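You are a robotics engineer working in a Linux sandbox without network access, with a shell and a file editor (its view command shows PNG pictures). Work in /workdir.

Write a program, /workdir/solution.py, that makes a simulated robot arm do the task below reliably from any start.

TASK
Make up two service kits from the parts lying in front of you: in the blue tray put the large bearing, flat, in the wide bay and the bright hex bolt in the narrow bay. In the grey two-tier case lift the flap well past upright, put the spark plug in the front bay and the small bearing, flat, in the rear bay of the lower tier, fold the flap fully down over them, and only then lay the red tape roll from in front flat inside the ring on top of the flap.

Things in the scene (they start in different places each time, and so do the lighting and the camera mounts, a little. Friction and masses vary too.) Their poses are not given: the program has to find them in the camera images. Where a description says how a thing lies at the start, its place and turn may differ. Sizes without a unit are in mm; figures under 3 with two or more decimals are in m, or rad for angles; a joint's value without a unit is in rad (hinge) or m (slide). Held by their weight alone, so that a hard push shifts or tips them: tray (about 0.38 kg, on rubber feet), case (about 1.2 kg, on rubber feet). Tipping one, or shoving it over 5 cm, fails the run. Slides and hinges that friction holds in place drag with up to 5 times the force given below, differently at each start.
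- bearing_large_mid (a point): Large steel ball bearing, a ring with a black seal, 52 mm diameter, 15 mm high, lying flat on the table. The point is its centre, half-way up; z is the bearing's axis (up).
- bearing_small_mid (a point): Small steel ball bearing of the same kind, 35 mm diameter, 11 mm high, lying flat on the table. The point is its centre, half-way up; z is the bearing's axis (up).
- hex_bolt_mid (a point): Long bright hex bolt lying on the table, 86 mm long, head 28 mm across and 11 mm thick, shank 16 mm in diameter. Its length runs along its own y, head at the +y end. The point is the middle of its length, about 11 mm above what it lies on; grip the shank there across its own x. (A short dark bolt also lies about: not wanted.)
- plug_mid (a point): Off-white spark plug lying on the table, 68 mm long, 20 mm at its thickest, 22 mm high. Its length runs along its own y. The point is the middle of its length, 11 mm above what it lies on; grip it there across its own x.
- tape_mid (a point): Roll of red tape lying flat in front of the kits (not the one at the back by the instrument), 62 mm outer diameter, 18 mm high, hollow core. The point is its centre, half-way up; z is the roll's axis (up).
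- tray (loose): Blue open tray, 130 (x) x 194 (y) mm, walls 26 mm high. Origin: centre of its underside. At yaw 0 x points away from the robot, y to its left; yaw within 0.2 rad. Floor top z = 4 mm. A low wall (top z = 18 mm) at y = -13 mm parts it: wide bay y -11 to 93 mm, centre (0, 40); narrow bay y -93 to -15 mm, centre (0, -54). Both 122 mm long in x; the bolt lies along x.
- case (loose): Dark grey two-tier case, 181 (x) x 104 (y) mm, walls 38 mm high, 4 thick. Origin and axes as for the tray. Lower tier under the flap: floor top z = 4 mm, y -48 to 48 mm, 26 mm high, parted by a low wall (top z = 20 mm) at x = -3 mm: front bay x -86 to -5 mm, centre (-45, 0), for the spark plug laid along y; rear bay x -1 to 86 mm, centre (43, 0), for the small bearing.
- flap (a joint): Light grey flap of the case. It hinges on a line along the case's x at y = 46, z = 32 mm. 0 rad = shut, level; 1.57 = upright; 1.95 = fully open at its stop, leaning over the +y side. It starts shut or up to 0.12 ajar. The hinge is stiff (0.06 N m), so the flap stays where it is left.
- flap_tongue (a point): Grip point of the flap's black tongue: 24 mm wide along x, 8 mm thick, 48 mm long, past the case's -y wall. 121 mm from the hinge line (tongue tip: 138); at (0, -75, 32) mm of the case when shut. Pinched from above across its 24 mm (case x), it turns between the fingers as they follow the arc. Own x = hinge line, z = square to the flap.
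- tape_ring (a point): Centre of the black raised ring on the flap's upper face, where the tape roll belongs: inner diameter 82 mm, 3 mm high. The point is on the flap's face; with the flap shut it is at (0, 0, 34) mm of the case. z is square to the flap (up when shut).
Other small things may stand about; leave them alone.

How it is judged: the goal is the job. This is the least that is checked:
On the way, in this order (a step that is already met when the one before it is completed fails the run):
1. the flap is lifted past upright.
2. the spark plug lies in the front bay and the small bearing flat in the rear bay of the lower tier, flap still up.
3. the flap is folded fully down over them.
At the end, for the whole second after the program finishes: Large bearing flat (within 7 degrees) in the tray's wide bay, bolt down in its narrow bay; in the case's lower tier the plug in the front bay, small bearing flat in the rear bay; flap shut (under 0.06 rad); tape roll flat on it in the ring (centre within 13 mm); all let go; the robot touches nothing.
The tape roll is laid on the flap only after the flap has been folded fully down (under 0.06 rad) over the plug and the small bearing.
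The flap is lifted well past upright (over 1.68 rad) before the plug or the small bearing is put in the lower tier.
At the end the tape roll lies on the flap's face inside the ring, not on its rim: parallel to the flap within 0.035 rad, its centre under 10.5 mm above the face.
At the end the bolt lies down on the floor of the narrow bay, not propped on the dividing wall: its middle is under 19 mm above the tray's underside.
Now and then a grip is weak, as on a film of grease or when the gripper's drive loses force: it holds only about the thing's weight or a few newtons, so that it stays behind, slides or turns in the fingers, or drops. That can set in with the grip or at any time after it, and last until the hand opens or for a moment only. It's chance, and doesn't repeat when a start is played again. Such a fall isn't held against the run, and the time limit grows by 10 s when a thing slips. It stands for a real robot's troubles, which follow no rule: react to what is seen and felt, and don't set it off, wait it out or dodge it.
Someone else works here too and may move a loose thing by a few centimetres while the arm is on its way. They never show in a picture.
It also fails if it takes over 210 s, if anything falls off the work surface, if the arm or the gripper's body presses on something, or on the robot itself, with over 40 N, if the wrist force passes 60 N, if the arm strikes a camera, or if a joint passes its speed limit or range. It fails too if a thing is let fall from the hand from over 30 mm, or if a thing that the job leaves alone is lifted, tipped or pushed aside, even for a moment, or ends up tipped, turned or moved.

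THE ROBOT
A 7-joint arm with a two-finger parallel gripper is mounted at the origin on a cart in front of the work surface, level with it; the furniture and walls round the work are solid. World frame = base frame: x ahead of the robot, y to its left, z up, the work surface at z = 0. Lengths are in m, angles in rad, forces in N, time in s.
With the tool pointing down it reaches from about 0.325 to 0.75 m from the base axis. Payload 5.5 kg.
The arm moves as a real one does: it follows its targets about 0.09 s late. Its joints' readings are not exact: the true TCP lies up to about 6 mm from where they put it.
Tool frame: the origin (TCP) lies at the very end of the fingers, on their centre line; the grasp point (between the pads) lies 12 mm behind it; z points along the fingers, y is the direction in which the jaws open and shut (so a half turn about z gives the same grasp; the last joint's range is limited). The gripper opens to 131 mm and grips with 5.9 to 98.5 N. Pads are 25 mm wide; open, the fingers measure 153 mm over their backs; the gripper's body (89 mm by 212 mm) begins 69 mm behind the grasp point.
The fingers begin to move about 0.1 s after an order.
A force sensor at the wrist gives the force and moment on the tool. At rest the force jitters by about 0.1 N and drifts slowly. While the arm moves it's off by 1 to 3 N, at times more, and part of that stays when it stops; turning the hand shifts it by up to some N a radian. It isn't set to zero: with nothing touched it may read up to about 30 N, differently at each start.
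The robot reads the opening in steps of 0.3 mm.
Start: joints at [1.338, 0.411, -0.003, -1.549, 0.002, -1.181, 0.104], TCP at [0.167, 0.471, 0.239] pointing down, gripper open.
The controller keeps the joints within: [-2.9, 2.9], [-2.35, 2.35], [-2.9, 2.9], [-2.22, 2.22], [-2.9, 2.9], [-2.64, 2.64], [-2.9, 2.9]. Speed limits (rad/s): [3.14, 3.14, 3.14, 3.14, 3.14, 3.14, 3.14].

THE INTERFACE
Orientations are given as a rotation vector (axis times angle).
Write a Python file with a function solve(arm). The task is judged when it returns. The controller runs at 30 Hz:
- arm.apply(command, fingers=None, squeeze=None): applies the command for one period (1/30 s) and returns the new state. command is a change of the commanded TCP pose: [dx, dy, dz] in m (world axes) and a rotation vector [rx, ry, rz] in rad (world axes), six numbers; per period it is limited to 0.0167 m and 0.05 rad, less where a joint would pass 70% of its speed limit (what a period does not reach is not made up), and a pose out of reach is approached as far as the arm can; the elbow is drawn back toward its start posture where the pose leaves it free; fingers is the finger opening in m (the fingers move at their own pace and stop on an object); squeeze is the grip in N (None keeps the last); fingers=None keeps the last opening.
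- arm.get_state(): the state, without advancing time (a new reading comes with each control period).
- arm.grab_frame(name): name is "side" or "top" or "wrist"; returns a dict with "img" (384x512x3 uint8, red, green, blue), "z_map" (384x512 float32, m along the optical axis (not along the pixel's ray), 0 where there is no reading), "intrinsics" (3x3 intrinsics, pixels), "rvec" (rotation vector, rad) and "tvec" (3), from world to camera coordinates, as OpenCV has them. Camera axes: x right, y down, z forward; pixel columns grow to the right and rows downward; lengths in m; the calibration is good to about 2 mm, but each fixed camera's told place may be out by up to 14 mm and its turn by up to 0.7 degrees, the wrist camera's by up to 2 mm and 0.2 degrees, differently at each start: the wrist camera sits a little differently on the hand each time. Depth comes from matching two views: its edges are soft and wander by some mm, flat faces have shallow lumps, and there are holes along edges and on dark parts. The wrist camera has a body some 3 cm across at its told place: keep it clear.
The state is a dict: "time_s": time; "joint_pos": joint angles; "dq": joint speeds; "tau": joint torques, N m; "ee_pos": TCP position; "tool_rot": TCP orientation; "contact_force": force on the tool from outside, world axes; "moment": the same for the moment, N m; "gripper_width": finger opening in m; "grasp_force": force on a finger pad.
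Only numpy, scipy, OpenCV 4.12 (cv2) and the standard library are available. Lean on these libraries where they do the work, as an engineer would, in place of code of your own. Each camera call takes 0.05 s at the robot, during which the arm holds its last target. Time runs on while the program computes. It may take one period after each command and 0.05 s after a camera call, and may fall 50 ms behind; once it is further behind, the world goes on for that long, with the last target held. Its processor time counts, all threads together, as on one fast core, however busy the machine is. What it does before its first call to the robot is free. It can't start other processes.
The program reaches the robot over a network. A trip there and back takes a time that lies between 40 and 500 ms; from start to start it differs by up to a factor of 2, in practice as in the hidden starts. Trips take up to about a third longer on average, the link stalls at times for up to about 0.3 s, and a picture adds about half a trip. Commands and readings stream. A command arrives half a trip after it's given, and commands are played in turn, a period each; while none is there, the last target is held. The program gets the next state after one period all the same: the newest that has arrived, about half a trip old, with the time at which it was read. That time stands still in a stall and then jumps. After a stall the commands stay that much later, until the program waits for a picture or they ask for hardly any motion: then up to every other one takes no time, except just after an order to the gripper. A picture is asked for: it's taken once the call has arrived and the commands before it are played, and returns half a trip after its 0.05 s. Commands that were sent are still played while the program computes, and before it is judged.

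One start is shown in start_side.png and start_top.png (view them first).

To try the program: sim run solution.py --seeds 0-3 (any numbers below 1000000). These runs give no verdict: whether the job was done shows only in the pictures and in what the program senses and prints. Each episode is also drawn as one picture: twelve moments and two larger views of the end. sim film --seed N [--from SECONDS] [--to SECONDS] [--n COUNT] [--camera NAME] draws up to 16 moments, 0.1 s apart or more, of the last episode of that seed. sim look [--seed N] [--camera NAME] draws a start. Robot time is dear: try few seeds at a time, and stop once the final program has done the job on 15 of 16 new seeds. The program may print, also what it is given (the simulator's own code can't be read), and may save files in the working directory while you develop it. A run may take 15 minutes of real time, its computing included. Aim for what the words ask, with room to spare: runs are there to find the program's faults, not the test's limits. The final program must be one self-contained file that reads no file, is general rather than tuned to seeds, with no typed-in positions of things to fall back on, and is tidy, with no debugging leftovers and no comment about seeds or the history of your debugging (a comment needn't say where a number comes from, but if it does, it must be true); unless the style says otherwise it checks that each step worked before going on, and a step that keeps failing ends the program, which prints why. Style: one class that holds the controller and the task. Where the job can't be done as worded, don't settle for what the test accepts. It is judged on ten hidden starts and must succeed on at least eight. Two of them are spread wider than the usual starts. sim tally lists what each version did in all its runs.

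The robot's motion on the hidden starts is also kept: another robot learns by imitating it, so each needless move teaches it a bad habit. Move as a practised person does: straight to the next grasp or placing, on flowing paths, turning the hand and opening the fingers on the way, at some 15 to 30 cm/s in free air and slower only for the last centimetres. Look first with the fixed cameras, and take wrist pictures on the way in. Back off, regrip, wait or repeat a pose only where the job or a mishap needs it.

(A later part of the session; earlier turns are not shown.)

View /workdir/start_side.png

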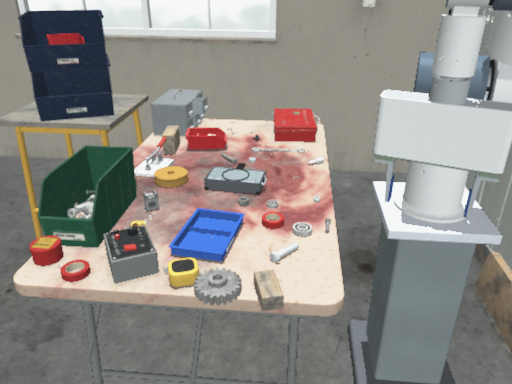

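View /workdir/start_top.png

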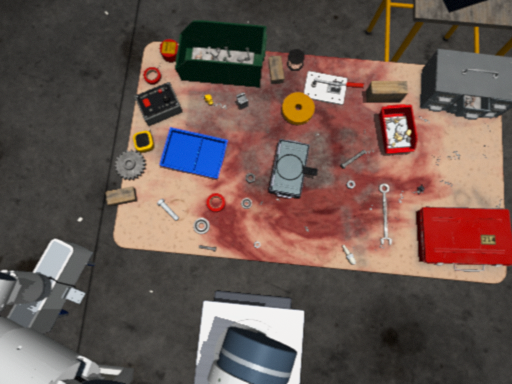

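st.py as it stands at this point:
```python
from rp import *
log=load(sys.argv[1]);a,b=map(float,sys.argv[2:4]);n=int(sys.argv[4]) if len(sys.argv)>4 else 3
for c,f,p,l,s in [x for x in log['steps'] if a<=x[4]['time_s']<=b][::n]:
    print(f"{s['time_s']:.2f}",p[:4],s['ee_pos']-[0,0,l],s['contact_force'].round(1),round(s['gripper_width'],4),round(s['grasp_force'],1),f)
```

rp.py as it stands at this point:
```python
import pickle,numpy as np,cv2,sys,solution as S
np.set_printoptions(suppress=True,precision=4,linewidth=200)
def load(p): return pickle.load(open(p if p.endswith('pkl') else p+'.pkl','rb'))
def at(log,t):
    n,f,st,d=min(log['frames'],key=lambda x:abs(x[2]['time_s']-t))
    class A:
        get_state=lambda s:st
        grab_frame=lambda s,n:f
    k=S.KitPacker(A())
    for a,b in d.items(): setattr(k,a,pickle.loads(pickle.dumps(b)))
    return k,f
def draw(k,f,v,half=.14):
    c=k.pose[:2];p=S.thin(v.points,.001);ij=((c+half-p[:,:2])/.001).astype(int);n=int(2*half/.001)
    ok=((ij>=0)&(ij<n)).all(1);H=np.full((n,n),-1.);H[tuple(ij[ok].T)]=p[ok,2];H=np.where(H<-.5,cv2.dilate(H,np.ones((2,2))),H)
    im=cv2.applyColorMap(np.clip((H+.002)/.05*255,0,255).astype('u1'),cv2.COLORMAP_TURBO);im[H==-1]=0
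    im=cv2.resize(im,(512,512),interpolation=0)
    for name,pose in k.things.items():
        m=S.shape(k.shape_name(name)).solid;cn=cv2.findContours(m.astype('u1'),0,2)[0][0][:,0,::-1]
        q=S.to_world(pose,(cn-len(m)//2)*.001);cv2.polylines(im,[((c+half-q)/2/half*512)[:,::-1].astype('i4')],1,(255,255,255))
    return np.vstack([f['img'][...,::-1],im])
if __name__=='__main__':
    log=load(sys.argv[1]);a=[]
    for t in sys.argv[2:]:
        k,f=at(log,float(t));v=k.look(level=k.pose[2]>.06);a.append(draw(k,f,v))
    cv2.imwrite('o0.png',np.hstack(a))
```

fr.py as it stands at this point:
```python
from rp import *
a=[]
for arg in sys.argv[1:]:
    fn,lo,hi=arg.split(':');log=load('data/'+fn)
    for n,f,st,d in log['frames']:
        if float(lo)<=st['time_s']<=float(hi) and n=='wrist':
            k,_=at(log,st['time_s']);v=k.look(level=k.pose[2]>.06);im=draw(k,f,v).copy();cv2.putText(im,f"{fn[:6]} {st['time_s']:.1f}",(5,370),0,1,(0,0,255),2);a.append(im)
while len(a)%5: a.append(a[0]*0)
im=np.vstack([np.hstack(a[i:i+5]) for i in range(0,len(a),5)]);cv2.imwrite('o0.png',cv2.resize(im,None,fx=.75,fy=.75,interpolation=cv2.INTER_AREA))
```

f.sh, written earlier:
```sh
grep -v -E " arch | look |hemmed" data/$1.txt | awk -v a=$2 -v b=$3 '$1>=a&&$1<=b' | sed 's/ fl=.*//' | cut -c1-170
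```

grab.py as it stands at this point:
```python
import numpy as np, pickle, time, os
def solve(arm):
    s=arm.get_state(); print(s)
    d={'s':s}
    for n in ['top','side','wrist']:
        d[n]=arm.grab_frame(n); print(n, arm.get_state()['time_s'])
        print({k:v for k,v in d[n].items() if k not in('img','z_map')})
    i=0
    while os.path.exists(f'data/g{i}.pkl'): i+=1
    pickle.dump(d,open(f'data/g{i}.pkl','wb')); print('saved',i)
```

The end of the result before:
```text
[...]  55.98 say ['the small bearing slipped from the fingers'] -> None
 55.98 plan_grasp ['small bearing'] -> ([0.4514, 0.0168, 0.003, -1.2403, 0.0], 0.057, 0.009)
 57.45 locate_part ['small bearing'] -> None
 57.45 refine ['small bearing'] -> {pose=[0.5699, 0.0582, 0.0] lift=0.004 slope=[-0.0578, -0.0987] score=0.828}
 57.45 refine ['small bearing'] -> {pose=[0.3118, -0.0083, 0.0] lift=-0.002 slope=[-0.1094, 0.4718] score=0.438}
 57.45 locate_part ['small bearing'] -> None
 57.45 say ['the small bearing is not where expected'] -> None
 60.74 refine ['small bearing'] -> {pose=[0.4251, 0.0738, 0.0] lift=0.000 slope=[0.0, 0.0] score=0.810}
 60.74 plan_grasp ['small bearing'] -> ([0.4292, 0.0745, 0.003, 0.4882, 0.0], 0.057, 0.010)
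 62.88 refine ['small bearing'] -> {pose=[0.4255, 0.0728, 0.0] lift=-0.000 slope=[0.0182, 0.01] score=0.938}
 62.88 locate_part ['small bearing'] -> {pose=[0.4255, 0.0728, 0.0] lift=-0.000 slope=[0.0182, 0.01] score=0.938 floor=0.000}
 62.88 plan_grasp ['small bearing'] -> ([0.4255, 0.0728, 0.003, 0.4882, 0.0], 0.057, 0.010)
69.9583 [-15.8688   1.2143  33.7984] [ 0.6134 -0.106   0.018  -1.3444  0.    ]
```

```bash
cd /workdir; sh f.sh r81_502_1291_ 64 70 | grep -v likeness; python3 st.py data/r81_502_1291_ 68 70.5 3; python3 - <<'E'
from rp import *
for fn,t,name in [('r-5_501_1292_',25,'plug'),('r55_512_1280_',12,'bolt')]:
    log=load('data/'+fn);k,f=at(log,t);v=k.look();s=k.locate_part(v,name,.06);k.update(name,s.pose);o=k.surroundings(v,name)
    print(k.pose,s.pose,k.things['case'],k.flap)
    g=k.cheapest
    def ch(opts,ob,w):
        for c,p,op in sorted(opts,key=lambda o:o[0])[:12]:
            b=S.hand_axes(p).inv().apply(ob-p[:3])-[0,0,.04];m=(abs(b)<(.0125,op/2,.04)).all(1)
            print(round(c,2),p,op,round(k.clearance([p,p+.04*S.UP],op,ob),4),m.sum(),(b[m]+[0,0,.04])[:2].tolist(),S.overreach(p))
        return g(opts,ob,w)
    k.cheapest=ch;print(k.plan_grasp(name,s.pose,0,o))
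E
python3 fr.py r81_502_1291_:57:70
```

View /workdir/o0.png

```text
 65.00 plan_release ['small bearing'] -> [0.6142, -0.1047, 0.008, -1.3444, 0.0]
 68.09 measure_grip ['small bearing'] -> {centre=[-0.0005, 0.0, 0.0028] pitch=0.000 turned=0.000}
 68.09 refine ['open case'] -> {pose=[0.5704, -0.1081, 0.0616] lift=0.000 slope=[0.0, 0.0] score=0.665}
 68.09 locate_kit ['case'] -> True
 68.09 plan_release ['small bearing'] -> [0.6134, -0.106, 0.0077, -1.3444, 0.0]
 69.68 refine ['small bearing'] -> {pose=[0.618, -0.1051, 0.0] lift=0.000 slope=[-0.0134, -0.005] score=0.945}
 69.68 locate_part ['small bearing'] -> {pose=[0.618, -0.1051, 0.0] lift=0.000 slope=[-0.0134, -0.005] score=0.945 floor=0.004}
 69.68 say ['small bearing in place'] -> None
68.18 [ 0.6153 -0.1197  0.0925 -1.3444] [ 0.6143 -0.1197  0.0912] [ 2.9 10.6  6.4] 0.0339 35.0 0.0
68.28 [ 0.6152 -0.1193  0.0914 -1.3444] [ 0.6141 -0.1195  0.0906] [ 2.6 10.5  5.8] 0.0339 35.0 0.0
68.36 [ 0.6149 -0.1169  0.0839 -1.3444] [ 0.6145 -0.1194  0.0909] [ 3.  10.5  6.5] 0.0339 35.0 0.0
68.47 [ 0.6143 -0.1121  0.0675 -1.3444] [ 0.6152 -0.1194  0.0911] [ 2.8 10.6  6.3] 0.0339 35.0 0.0
68.58 [ 0.6137 -0.1078  0.0482 -1.3444] [ 0.6184 -0.1194  0.0908] [3.4 9.9 7.1] 0.0339 35.0 0.0
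68.68 [ 0.6135 -0.1061  0.0327 -1.3444] [ 0.618  -0.1161  0.0824] [ 2.2 10.4  7.5] 0.0339 35.0 0.0
68.78 [ 0.6134 -0.106   0.0215 -1.3444] [ 0.6182 -0.1135  0.068 ] [ 3.1 10.2  6.8] 0.0339 35.0 0.0
68.89 [ 0.6134 -0.106   0.0138 -1.3444] [ 0.616  -0.1086  0.0449] [2.9 9.9 4.8] 0.0339 35.0 0.0
68.97 [ 0.6134 -0.106   0.0094 -1.3444] [ 0.6157 -0.1069  0.0336] [ 3.1 10.1  4.6] 0.0339 35.0 0.0
69.08 [ 0.6134 -0.106   0.0079 -1.3444] [ 0.6155 -0.1046  0.0204] [ 3.8 11.6  5.3] 0.0339 35.0 0.0
69.17 [ 0.6134 -0.106   0.0077 -1.3444] [ 0.6145 -0.1051  0.0132] [2.6 9.8 5.7] 0.0339 35.0 0.049874999999999996
69.28 [ 0.6134 -0.106   0.0077 -1.3444] [ 0.614  -0.1056  0.0089] [ 2.6 10.3  5.1] 0.0339 35.0 0.049874999999999996
69.72 [ 0.6134 -0.106   0.0077 -1.3444] [ 0.6095 -0.1084  0.0064] [-13.5  11.9  38.6] 0.0496 16.0 0.049874999999999996
69.80 [ 0.6134 -0.106   0.0081 -1.3444] [ 0.6094 -0.1083  0.0064] [-13.8  11.7  39.2] 0.0496 16.3 0.049874999999999996
69.92 [ 0.6134 -0.106   0.0118 -1.3444] [ 0.6094 -0.1083  0.0064] [-13.9  12.   39.6] 0.0496 16.5 0.049874999999999996
69.99 [ 0.6134 -0.106   0.0225 -1.3444] [ 0.6094 -0.1084  0.0064] [-13.2  11.5  38.8] 0.0496 16.2 0.049874999999999996
70.08 [ 0.6132 -0.1056  0.0413 -1.345 ] [ 0.6093 -0.1083  0.0066] [-10.    9.4  26.2] 0.0496 9.9 0.049874999999999996
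70.21 [ 0.6117 -0.103   0.0651 -1.3504] [ 0.612  -0.1062  0.0083] [4.3 9.6 5.5] 0.0499 0.0 0.048
70.32 [ 0.6075 -0.0959  0.0895 -1.3647] [ 0.61   -0.105   0.0216] [2.3 9.9 6.8] 0.0499 0.0 0.048
70.42 [ 0.601  -0.085   0.1126 -1.3868] [ 0.6088 -0.1053  0.0455] [ 4.  10.4  7.8] 0.0499 0.0 0.048
[ 0.501   0.0484  0.0867 -1.4385 -0.32  ] [0.5048 0.0482 1.796 ] [ 0.6428 -0.0488 -0.0212] 1.8998661184106131
0.31 [ 0.5039  0.0521  0.004  -1.3456  0.    ] 0.041999999999999996 -0.0179 0 [] 0.0
1.51 [ 0.5061  0.0424  0.004  -1.3456  0.    ] 0.041999999999999996 -0.0279 0 [] 0.0
1.75 [ 0.5012  0.0638  0.004  -1.3456  0.    ] 0.041999999999999996 -0.0059 0 [] 0.0
1.81 [ 0.5039  0.0521  0.004  -1.3456  0.    ] 0.03 -0.0179 0 [] 0.0
1.91 [ 0.5036  0.0533  0.0071 -1.3456  0.32  ] 0.041999999999999996 -0.0485 0 [] 0.0
2.95 [ 0.499   0.0736  0.004  -1.3456  0.    ] 0.041999999999999996 0.0041 0 [] 0.0
3.01 [ 0.5061  0.0424  0.004  -1.3456  0.    ] 0.03 -0.0279 0 [] 0.0
3.11 [ 0.5058  0.0436  0.0071 -1.3456  0.32  ] 0.041999999999999996 -0.0421 0 [] 0.0
3.25 [ 0.5012  0.0638  0.004  -1.3456  0.    ] 0.03 -0.0059 0 [] 0.0
3.35 [ 0.5009  0.065   0.0071 -1.3456  0.32  ] 0.041999999999999996 -0.044 0 [] 0.0
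3.41 [ 0.5036  0.0533  0.0071 -1.3456  0.32  ] 0.03 -0.0485 0 [] 0.0
3.51 [ 0.5033  0.0544  0.01   -1.3456  0.64  ] 0.041999999999999996 -0.03 0 [] 0.0
(array([ 0.499 ,  0.0736,  0.004 , -1.3456,  0.    ]), 0.041999999999999996, np.float64(0.004065870796946055))
[ 0.3991 -0.1546  0.0856 -0.2582  0.    ] [ 0.3994 -0.1552  6.0245] [ 0.6646  0.1648 -0.2143] 0.0
0.0 [ 0.4033 -0.1562  0.004  -0.2587  0.    ] 0.038 0.0023 0 [] 0.0
1.25 [ 0.4042 -0.1565  0.0065 -0.2587 -0.25  ] 0.038 0.0037 0 [] 0.03499137694965604
1.25 [ 0.4023 -0.156   0.0065 -0.2587  0.25  ] 0.038 0.0026 0 [] 0.0
1.32 [ 0.4139 -0.1591  0.004  -0.2587  0.    ] 0.038 0.0021 2 [[0.0051169378418664015, 0.015553896774658222, 0.0012363809084661864], [0.002526453423630928, 0.016927114320069523, 0.002557191453866667]] 0.0
1.5 [ 0.4033 -0.1562  0.004  -0.2587  0.    ] 0.026000000000000002 0.001 0 [] 0.0
1.92 [ 0.3878 -0.1522  0.004  -0.2587  0.    ] 0.038 0.0172 0 [] 0.0
2.5 [ 0.4051 -0.1567  0.0088 -0.2587 -0.5   ] 0.038 0.0078 0 [] 0.12261590745097967
2.5 [ 0.4014 -0.1558  0.0088 -0.2587  0.5   ] 0.038 0.003 0 [] 0.0
2.57 [ 0.4148 -0.1593  0.0065 -0.2587 -0.25  ] 0.038 0.0021 0 [] 0.02412348150265331
2.57 [ 0.4129 -0.1588  0.0065 -0.2587  0.25  ] 0.038 0.0021 2 [[0.006222917371960939, 0.01555389677465822, 0.0003116026847140643], [0.0033861910825275106, 0.01692711432006952, 0.0009504563274203987]] 0.0
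2.75 [ 0.4042 -0.1565  0.0065 -0.2587 -0.25  ] 0.026000000000000002 0.003 0 [] 0.03499137694965604
2.75 [ 0.4023 -0.156   0.0065 -0.2587  0.25  ] 0.026000000000000002 0.0015 0 [] 0.0
(array([ 0.3878, -0.1522,  0.004 , -0.2587,  0.    ]), 0.038, np.float64(0.017152171035444322))
```

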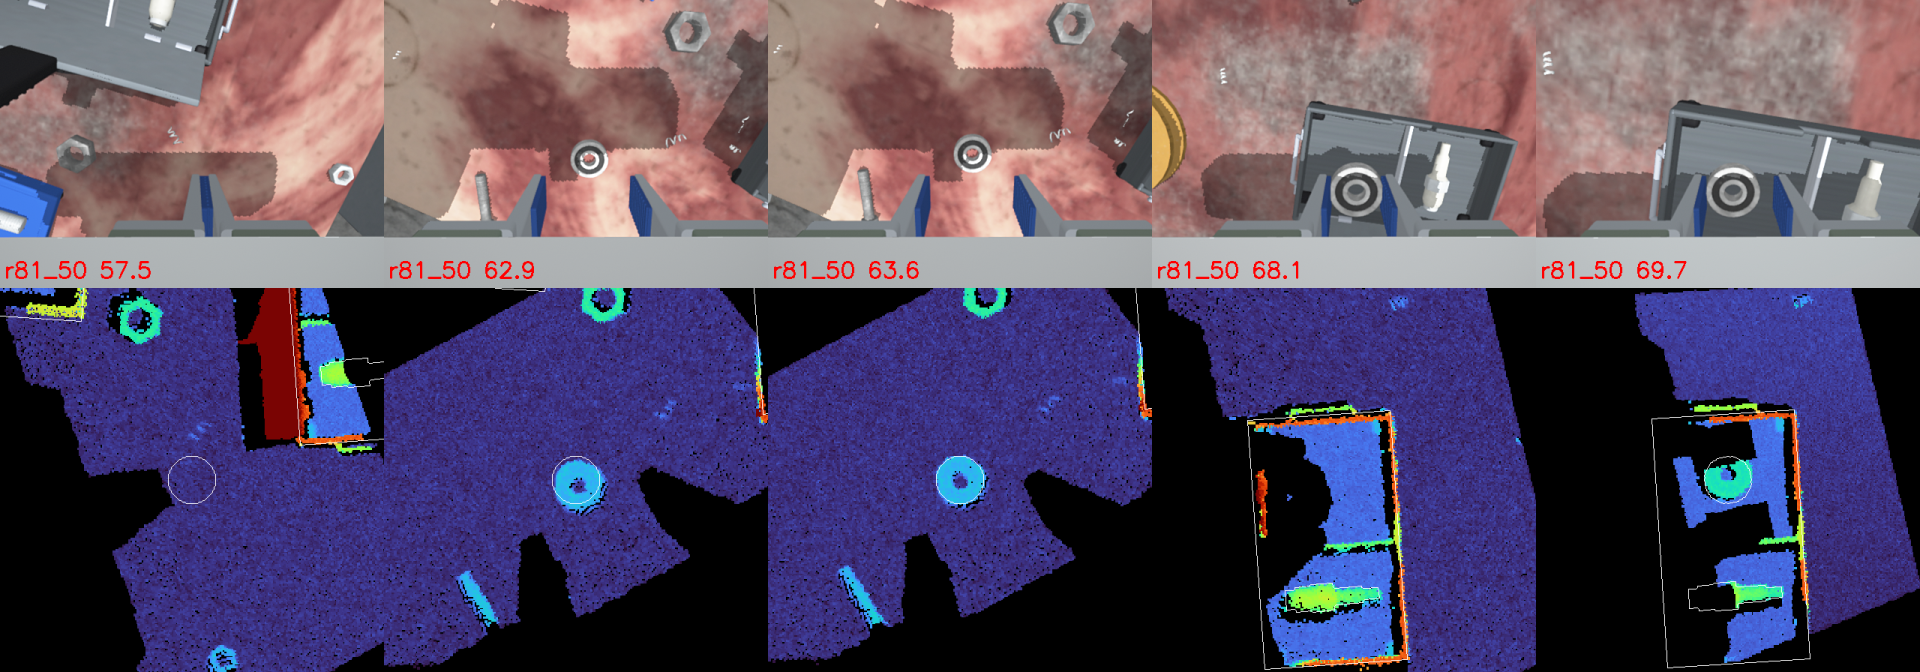

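```bash
cd /workdir; cat > ft.py <<'E'
from rp import *
import glob
from scipy.spatial.transform import Rotation as R
def loc(f,s):
    class A:
        get_state=lambda x:s
        grab_frame=lambda x,n:f
    k=S.KitPacker(A());v=k.picture('wrist',1);H=R.from_rotvec(s['tool_rot']).as_matrix()*[1,-1,-1]
    return (v.points-s['ee_pos'])@H,f['img'][v.pixels]
rows=[];ims=[]
for fn in sorted(glob.glob('data/r*.pkl')):
    log=load(fn);n,f,s,d=log['frames'][0];p,c=loc(f,s);o=[]
    for sg in (1,-1):
        m=(p[:,1]*sg>.05)&(p[:,1]*sg<.09)&(abs(p[:,0])<.02)&(p[:,2]>-.012)&(p[:,2]<.05);q=p[m];cc=c[m].astype(int)
        blue=cc[:,2]>1.6*cc[:,0]
        face=q[(q[:,2]>.008)&(q[:,2]<.04)&(q[:,1]*sg>.069)&(q[:,1]*sg<.074)]
        o+=[np.percentile(q[:,2],1),np.median(face[:,0]),np.median(q[blue,1]),np.percentile(q[blue,2],2),np.percentile(q[blue,2],98)]
    m=(abs(p[:,1])<.03)&(p[:,2]>.06)&(p[:,2]<.2)
    F=np.array([x[4]['contact_force'][2] for x in log['steps'] if x[2][2]<.016]);
    print(fn[5:12],(np.array(o)*1000).round(1),(np.percentile(p[m,2],[5,50,95])*1000).round(1),(np.median(p[m,0])*1000).round(1),round(F.max()-np.median(F),1))
    if len(ims)<4:
        im=np.zeros((500,300,3),'u1');m=(abs(p[:,0])<.07)&(p[:,2]>-.03)&(p[:,2]<.2);im[(440-p[m,2]*2000).astype(int),(150+p[m,0]*2000).astype(int)]=c[m][:,::-1];im[440]=128;im[:,150]=128;ims.append(im)
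cv2.imwrite('o0.png',np.hstack(ims+[cv2.resize(f['img'][200:330,60:190,::-1],(500,500))]))
E
python3 ft.py
```

View /workdir/o0.png

```text
r-5_501 [  8.4  10.8  67.3   9.4  49.8   6.5  10.8 -63.6   7.6  49.7] [103.5 113.9 121.6] 26.3 6.5
r19_526 [  6.7  10.8  67.3   8.2  49.7   6.3  11.1 -63.7   7.2  49.5] [102.7 113.5 121.4] 26.2 6.6
r20_505 [  6.    9.9  68.8   7.1  49.3   5.5  10.7 -62.8   6.   48.7] [102.2 113.4 121.4] 26.1 7.1
r22_509 [  7.5  10.5  68.3   8.5  49.5   5.5  10.7 -63.2   6.4  49.1] [102.6 113.5 121.6] 26.2 7.4
r31_514 [  6.3   9.4  67.4   7.6  49.    5.7   9.3 -63.4   6.5  48.8] [101.5 112.2 120. ] 24.8 8.8
r32_514 [  8.7  11.5  68.1   9.4  49.8   7.1  11.5 -62.7   7.7  49.7] [103.6 114.5 122.4] 27.0 9.6
r52_485 [  7.    6.8  69.2   8.2  49.8   6.5  10.4 -61.4   7.7  49.6] [102.6 113.  120.8] 25.7 9.6
r54_515 [  6.3   9.2  67.7   7.6  49.    5.5   9.1 -63.3   6.4  48.7] [101.7 112.2 119.8] 24.7 1.9
r55_512 [  5.9  12.5  67.5   7.   48.4   5.   12.2 -63.4   5.8  48.1] [101.6 114.3 123.1] 27.7 13.3
r55_528 [  7.4   9.7  67.3   8.4  49.7   5.9   9.8 -63.5   6.9  49.2] [102.5 112.8 120.4] 25.3 6.4
r63_508 [  8.   11.1  66.6   9.   49.8   7.9  11.  -63.6   8.7  49.7] [103.4 113.9 121.6] 26.3 2.0
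r70_517 [  5.9  11.1  67.9   7.   48.2   4.2  11.7 -62.7   5.5  47.6] [101.1 113.4 122.2] 26.9 6.6
r72_514 [  6.6   9.8  68.8   7.4  49.4   5.6  10.1 -62.6   6.4  49. ] [102.2 113.1 120.9] 25.6 5.1
r81_502 [  5.1   3.8  69.4   6.2  48.2   4.2   9.3 -61.9   5.1  47.3] [100.7 111.8 120. ] 24.9 33.5
```

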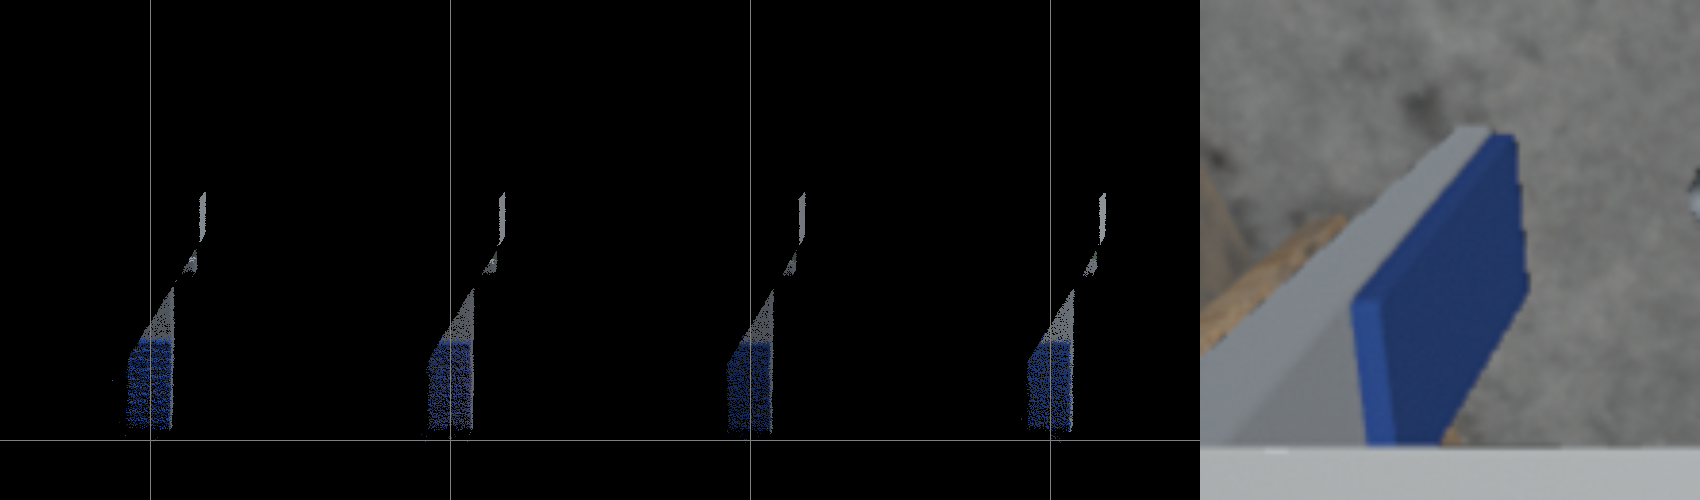

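```bash
cd /workdir; cat > ft2.py <<'E'
exec(open('ft.py').read().split('rows=')[0])
out=[]
for fn in sorted(glob.glob('data/r*.pkl'))+[f'data/g{i}.pkl' for i in range(14,36)]:
    log=load(fn)
    if 'frames' in log: n,f,s,d=log['frames'][0]
    else: f,s=log['wrist'],log['s']
    p,c=loc(f,s);c=c.astype(float)
    pad=p[(c[:,2]>1.5*c[:,0])&(abs(p[:,0])<.02)&(abs(abs(p[:,1])-.0655)<.01)&(abs(p[:,2]-.028)<.035)]
    o=[]
    for sg in(1,-1):
        q=pad[pad[:,1]*sg>0];lo=q[q[:,2]<.03]
        o.append([np.percentile(lo[:,0],[3,97]).mean(),np.median(q[:,1]),np.percentile(q[:,2],98),np.percentile(q[:,2],2),len(q)/1000])
    o=np.array(o)*1000;out.append(o.mean(0));
    if 'frames' in log: print(fn[5:12],o.mean(0).round(1),(o[0]-o[1]).round(1))
out=np.array(out);print(out.mean(0),out.std(0),out.min(0),out.max(0))
E
python3 ft2.py
```

```text
r-5_501 [   0.3    1.9   50.7    8.7 2364.5] [   0.7  131.     0.6    1.9 -555. ]
r19_526 [   0.4    1.8   49.8    7.7 2236.5] [   1.   131.     0.1    1.  -397. ]
r20_505 [   0.1    3.    49.     6.5 2290. ] [   0.3  131.6    0.6    1.2 -398. ]
r22_509 [   0.3    2.5   49.6    7.4 2322. ] [   0.6  131.5    0.8    2.2 -550. ]
r31_514 [  -1.     2.    48.9    7.  2284.5] [   0.3  130.8    0.1    1.  -513. ]
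r32_514 [   1.2    2.7   50.7    8.7 2341. ] [   0.6  130.8    0.8    1.9 -564. ]
r52_485 [  -0.5    3.9   50.     7.8 2034. ] [  1.3 130.6   0.3   0.7 118. ]
r54_515 [  -1.1    2.2   48.9    7.  2296.5] [   1.   131.     0.3    1.2 -497. ]
r55_512 [   1.8    2.    48.3    6.4 2203.5] [   0.8  130.9    0.3    1.2 -507. ]
r55_528 [  -0.6    1.9   49.8    7.7 2327.5] [   0.3  130.8    0.9    1.5 -545. ]
r63_508 [   0.7    1.5   50.6    8.9 2335.5] [   0.7  130.3    0.3    0.3 -529. ]
r70_517 [   0.9    2.6   47.9    6.  2171. ] [   0.3  130.7    0.6    2.  -414. ]
r72_514 [  -0.3    3.1   49.3    6.9 2303. ] [   1.   131.4    0.4    1.  -434. ]
r81_502 [  -0.9    3.7   47.8    5.6 2233.5] [   0.1  131.3    0.9    1.  -391. ]
[   0.2015    2.5852   49.4587    7.4533 2271.125 ] [ 0.9644  0.7769  0.8832  0.9264 91.5724] [  -1.9015    1.0229   47.7927    5.5687 1902.    ] [   2.1062    4.2849   51.5077    9.4168 2390.    ]
```

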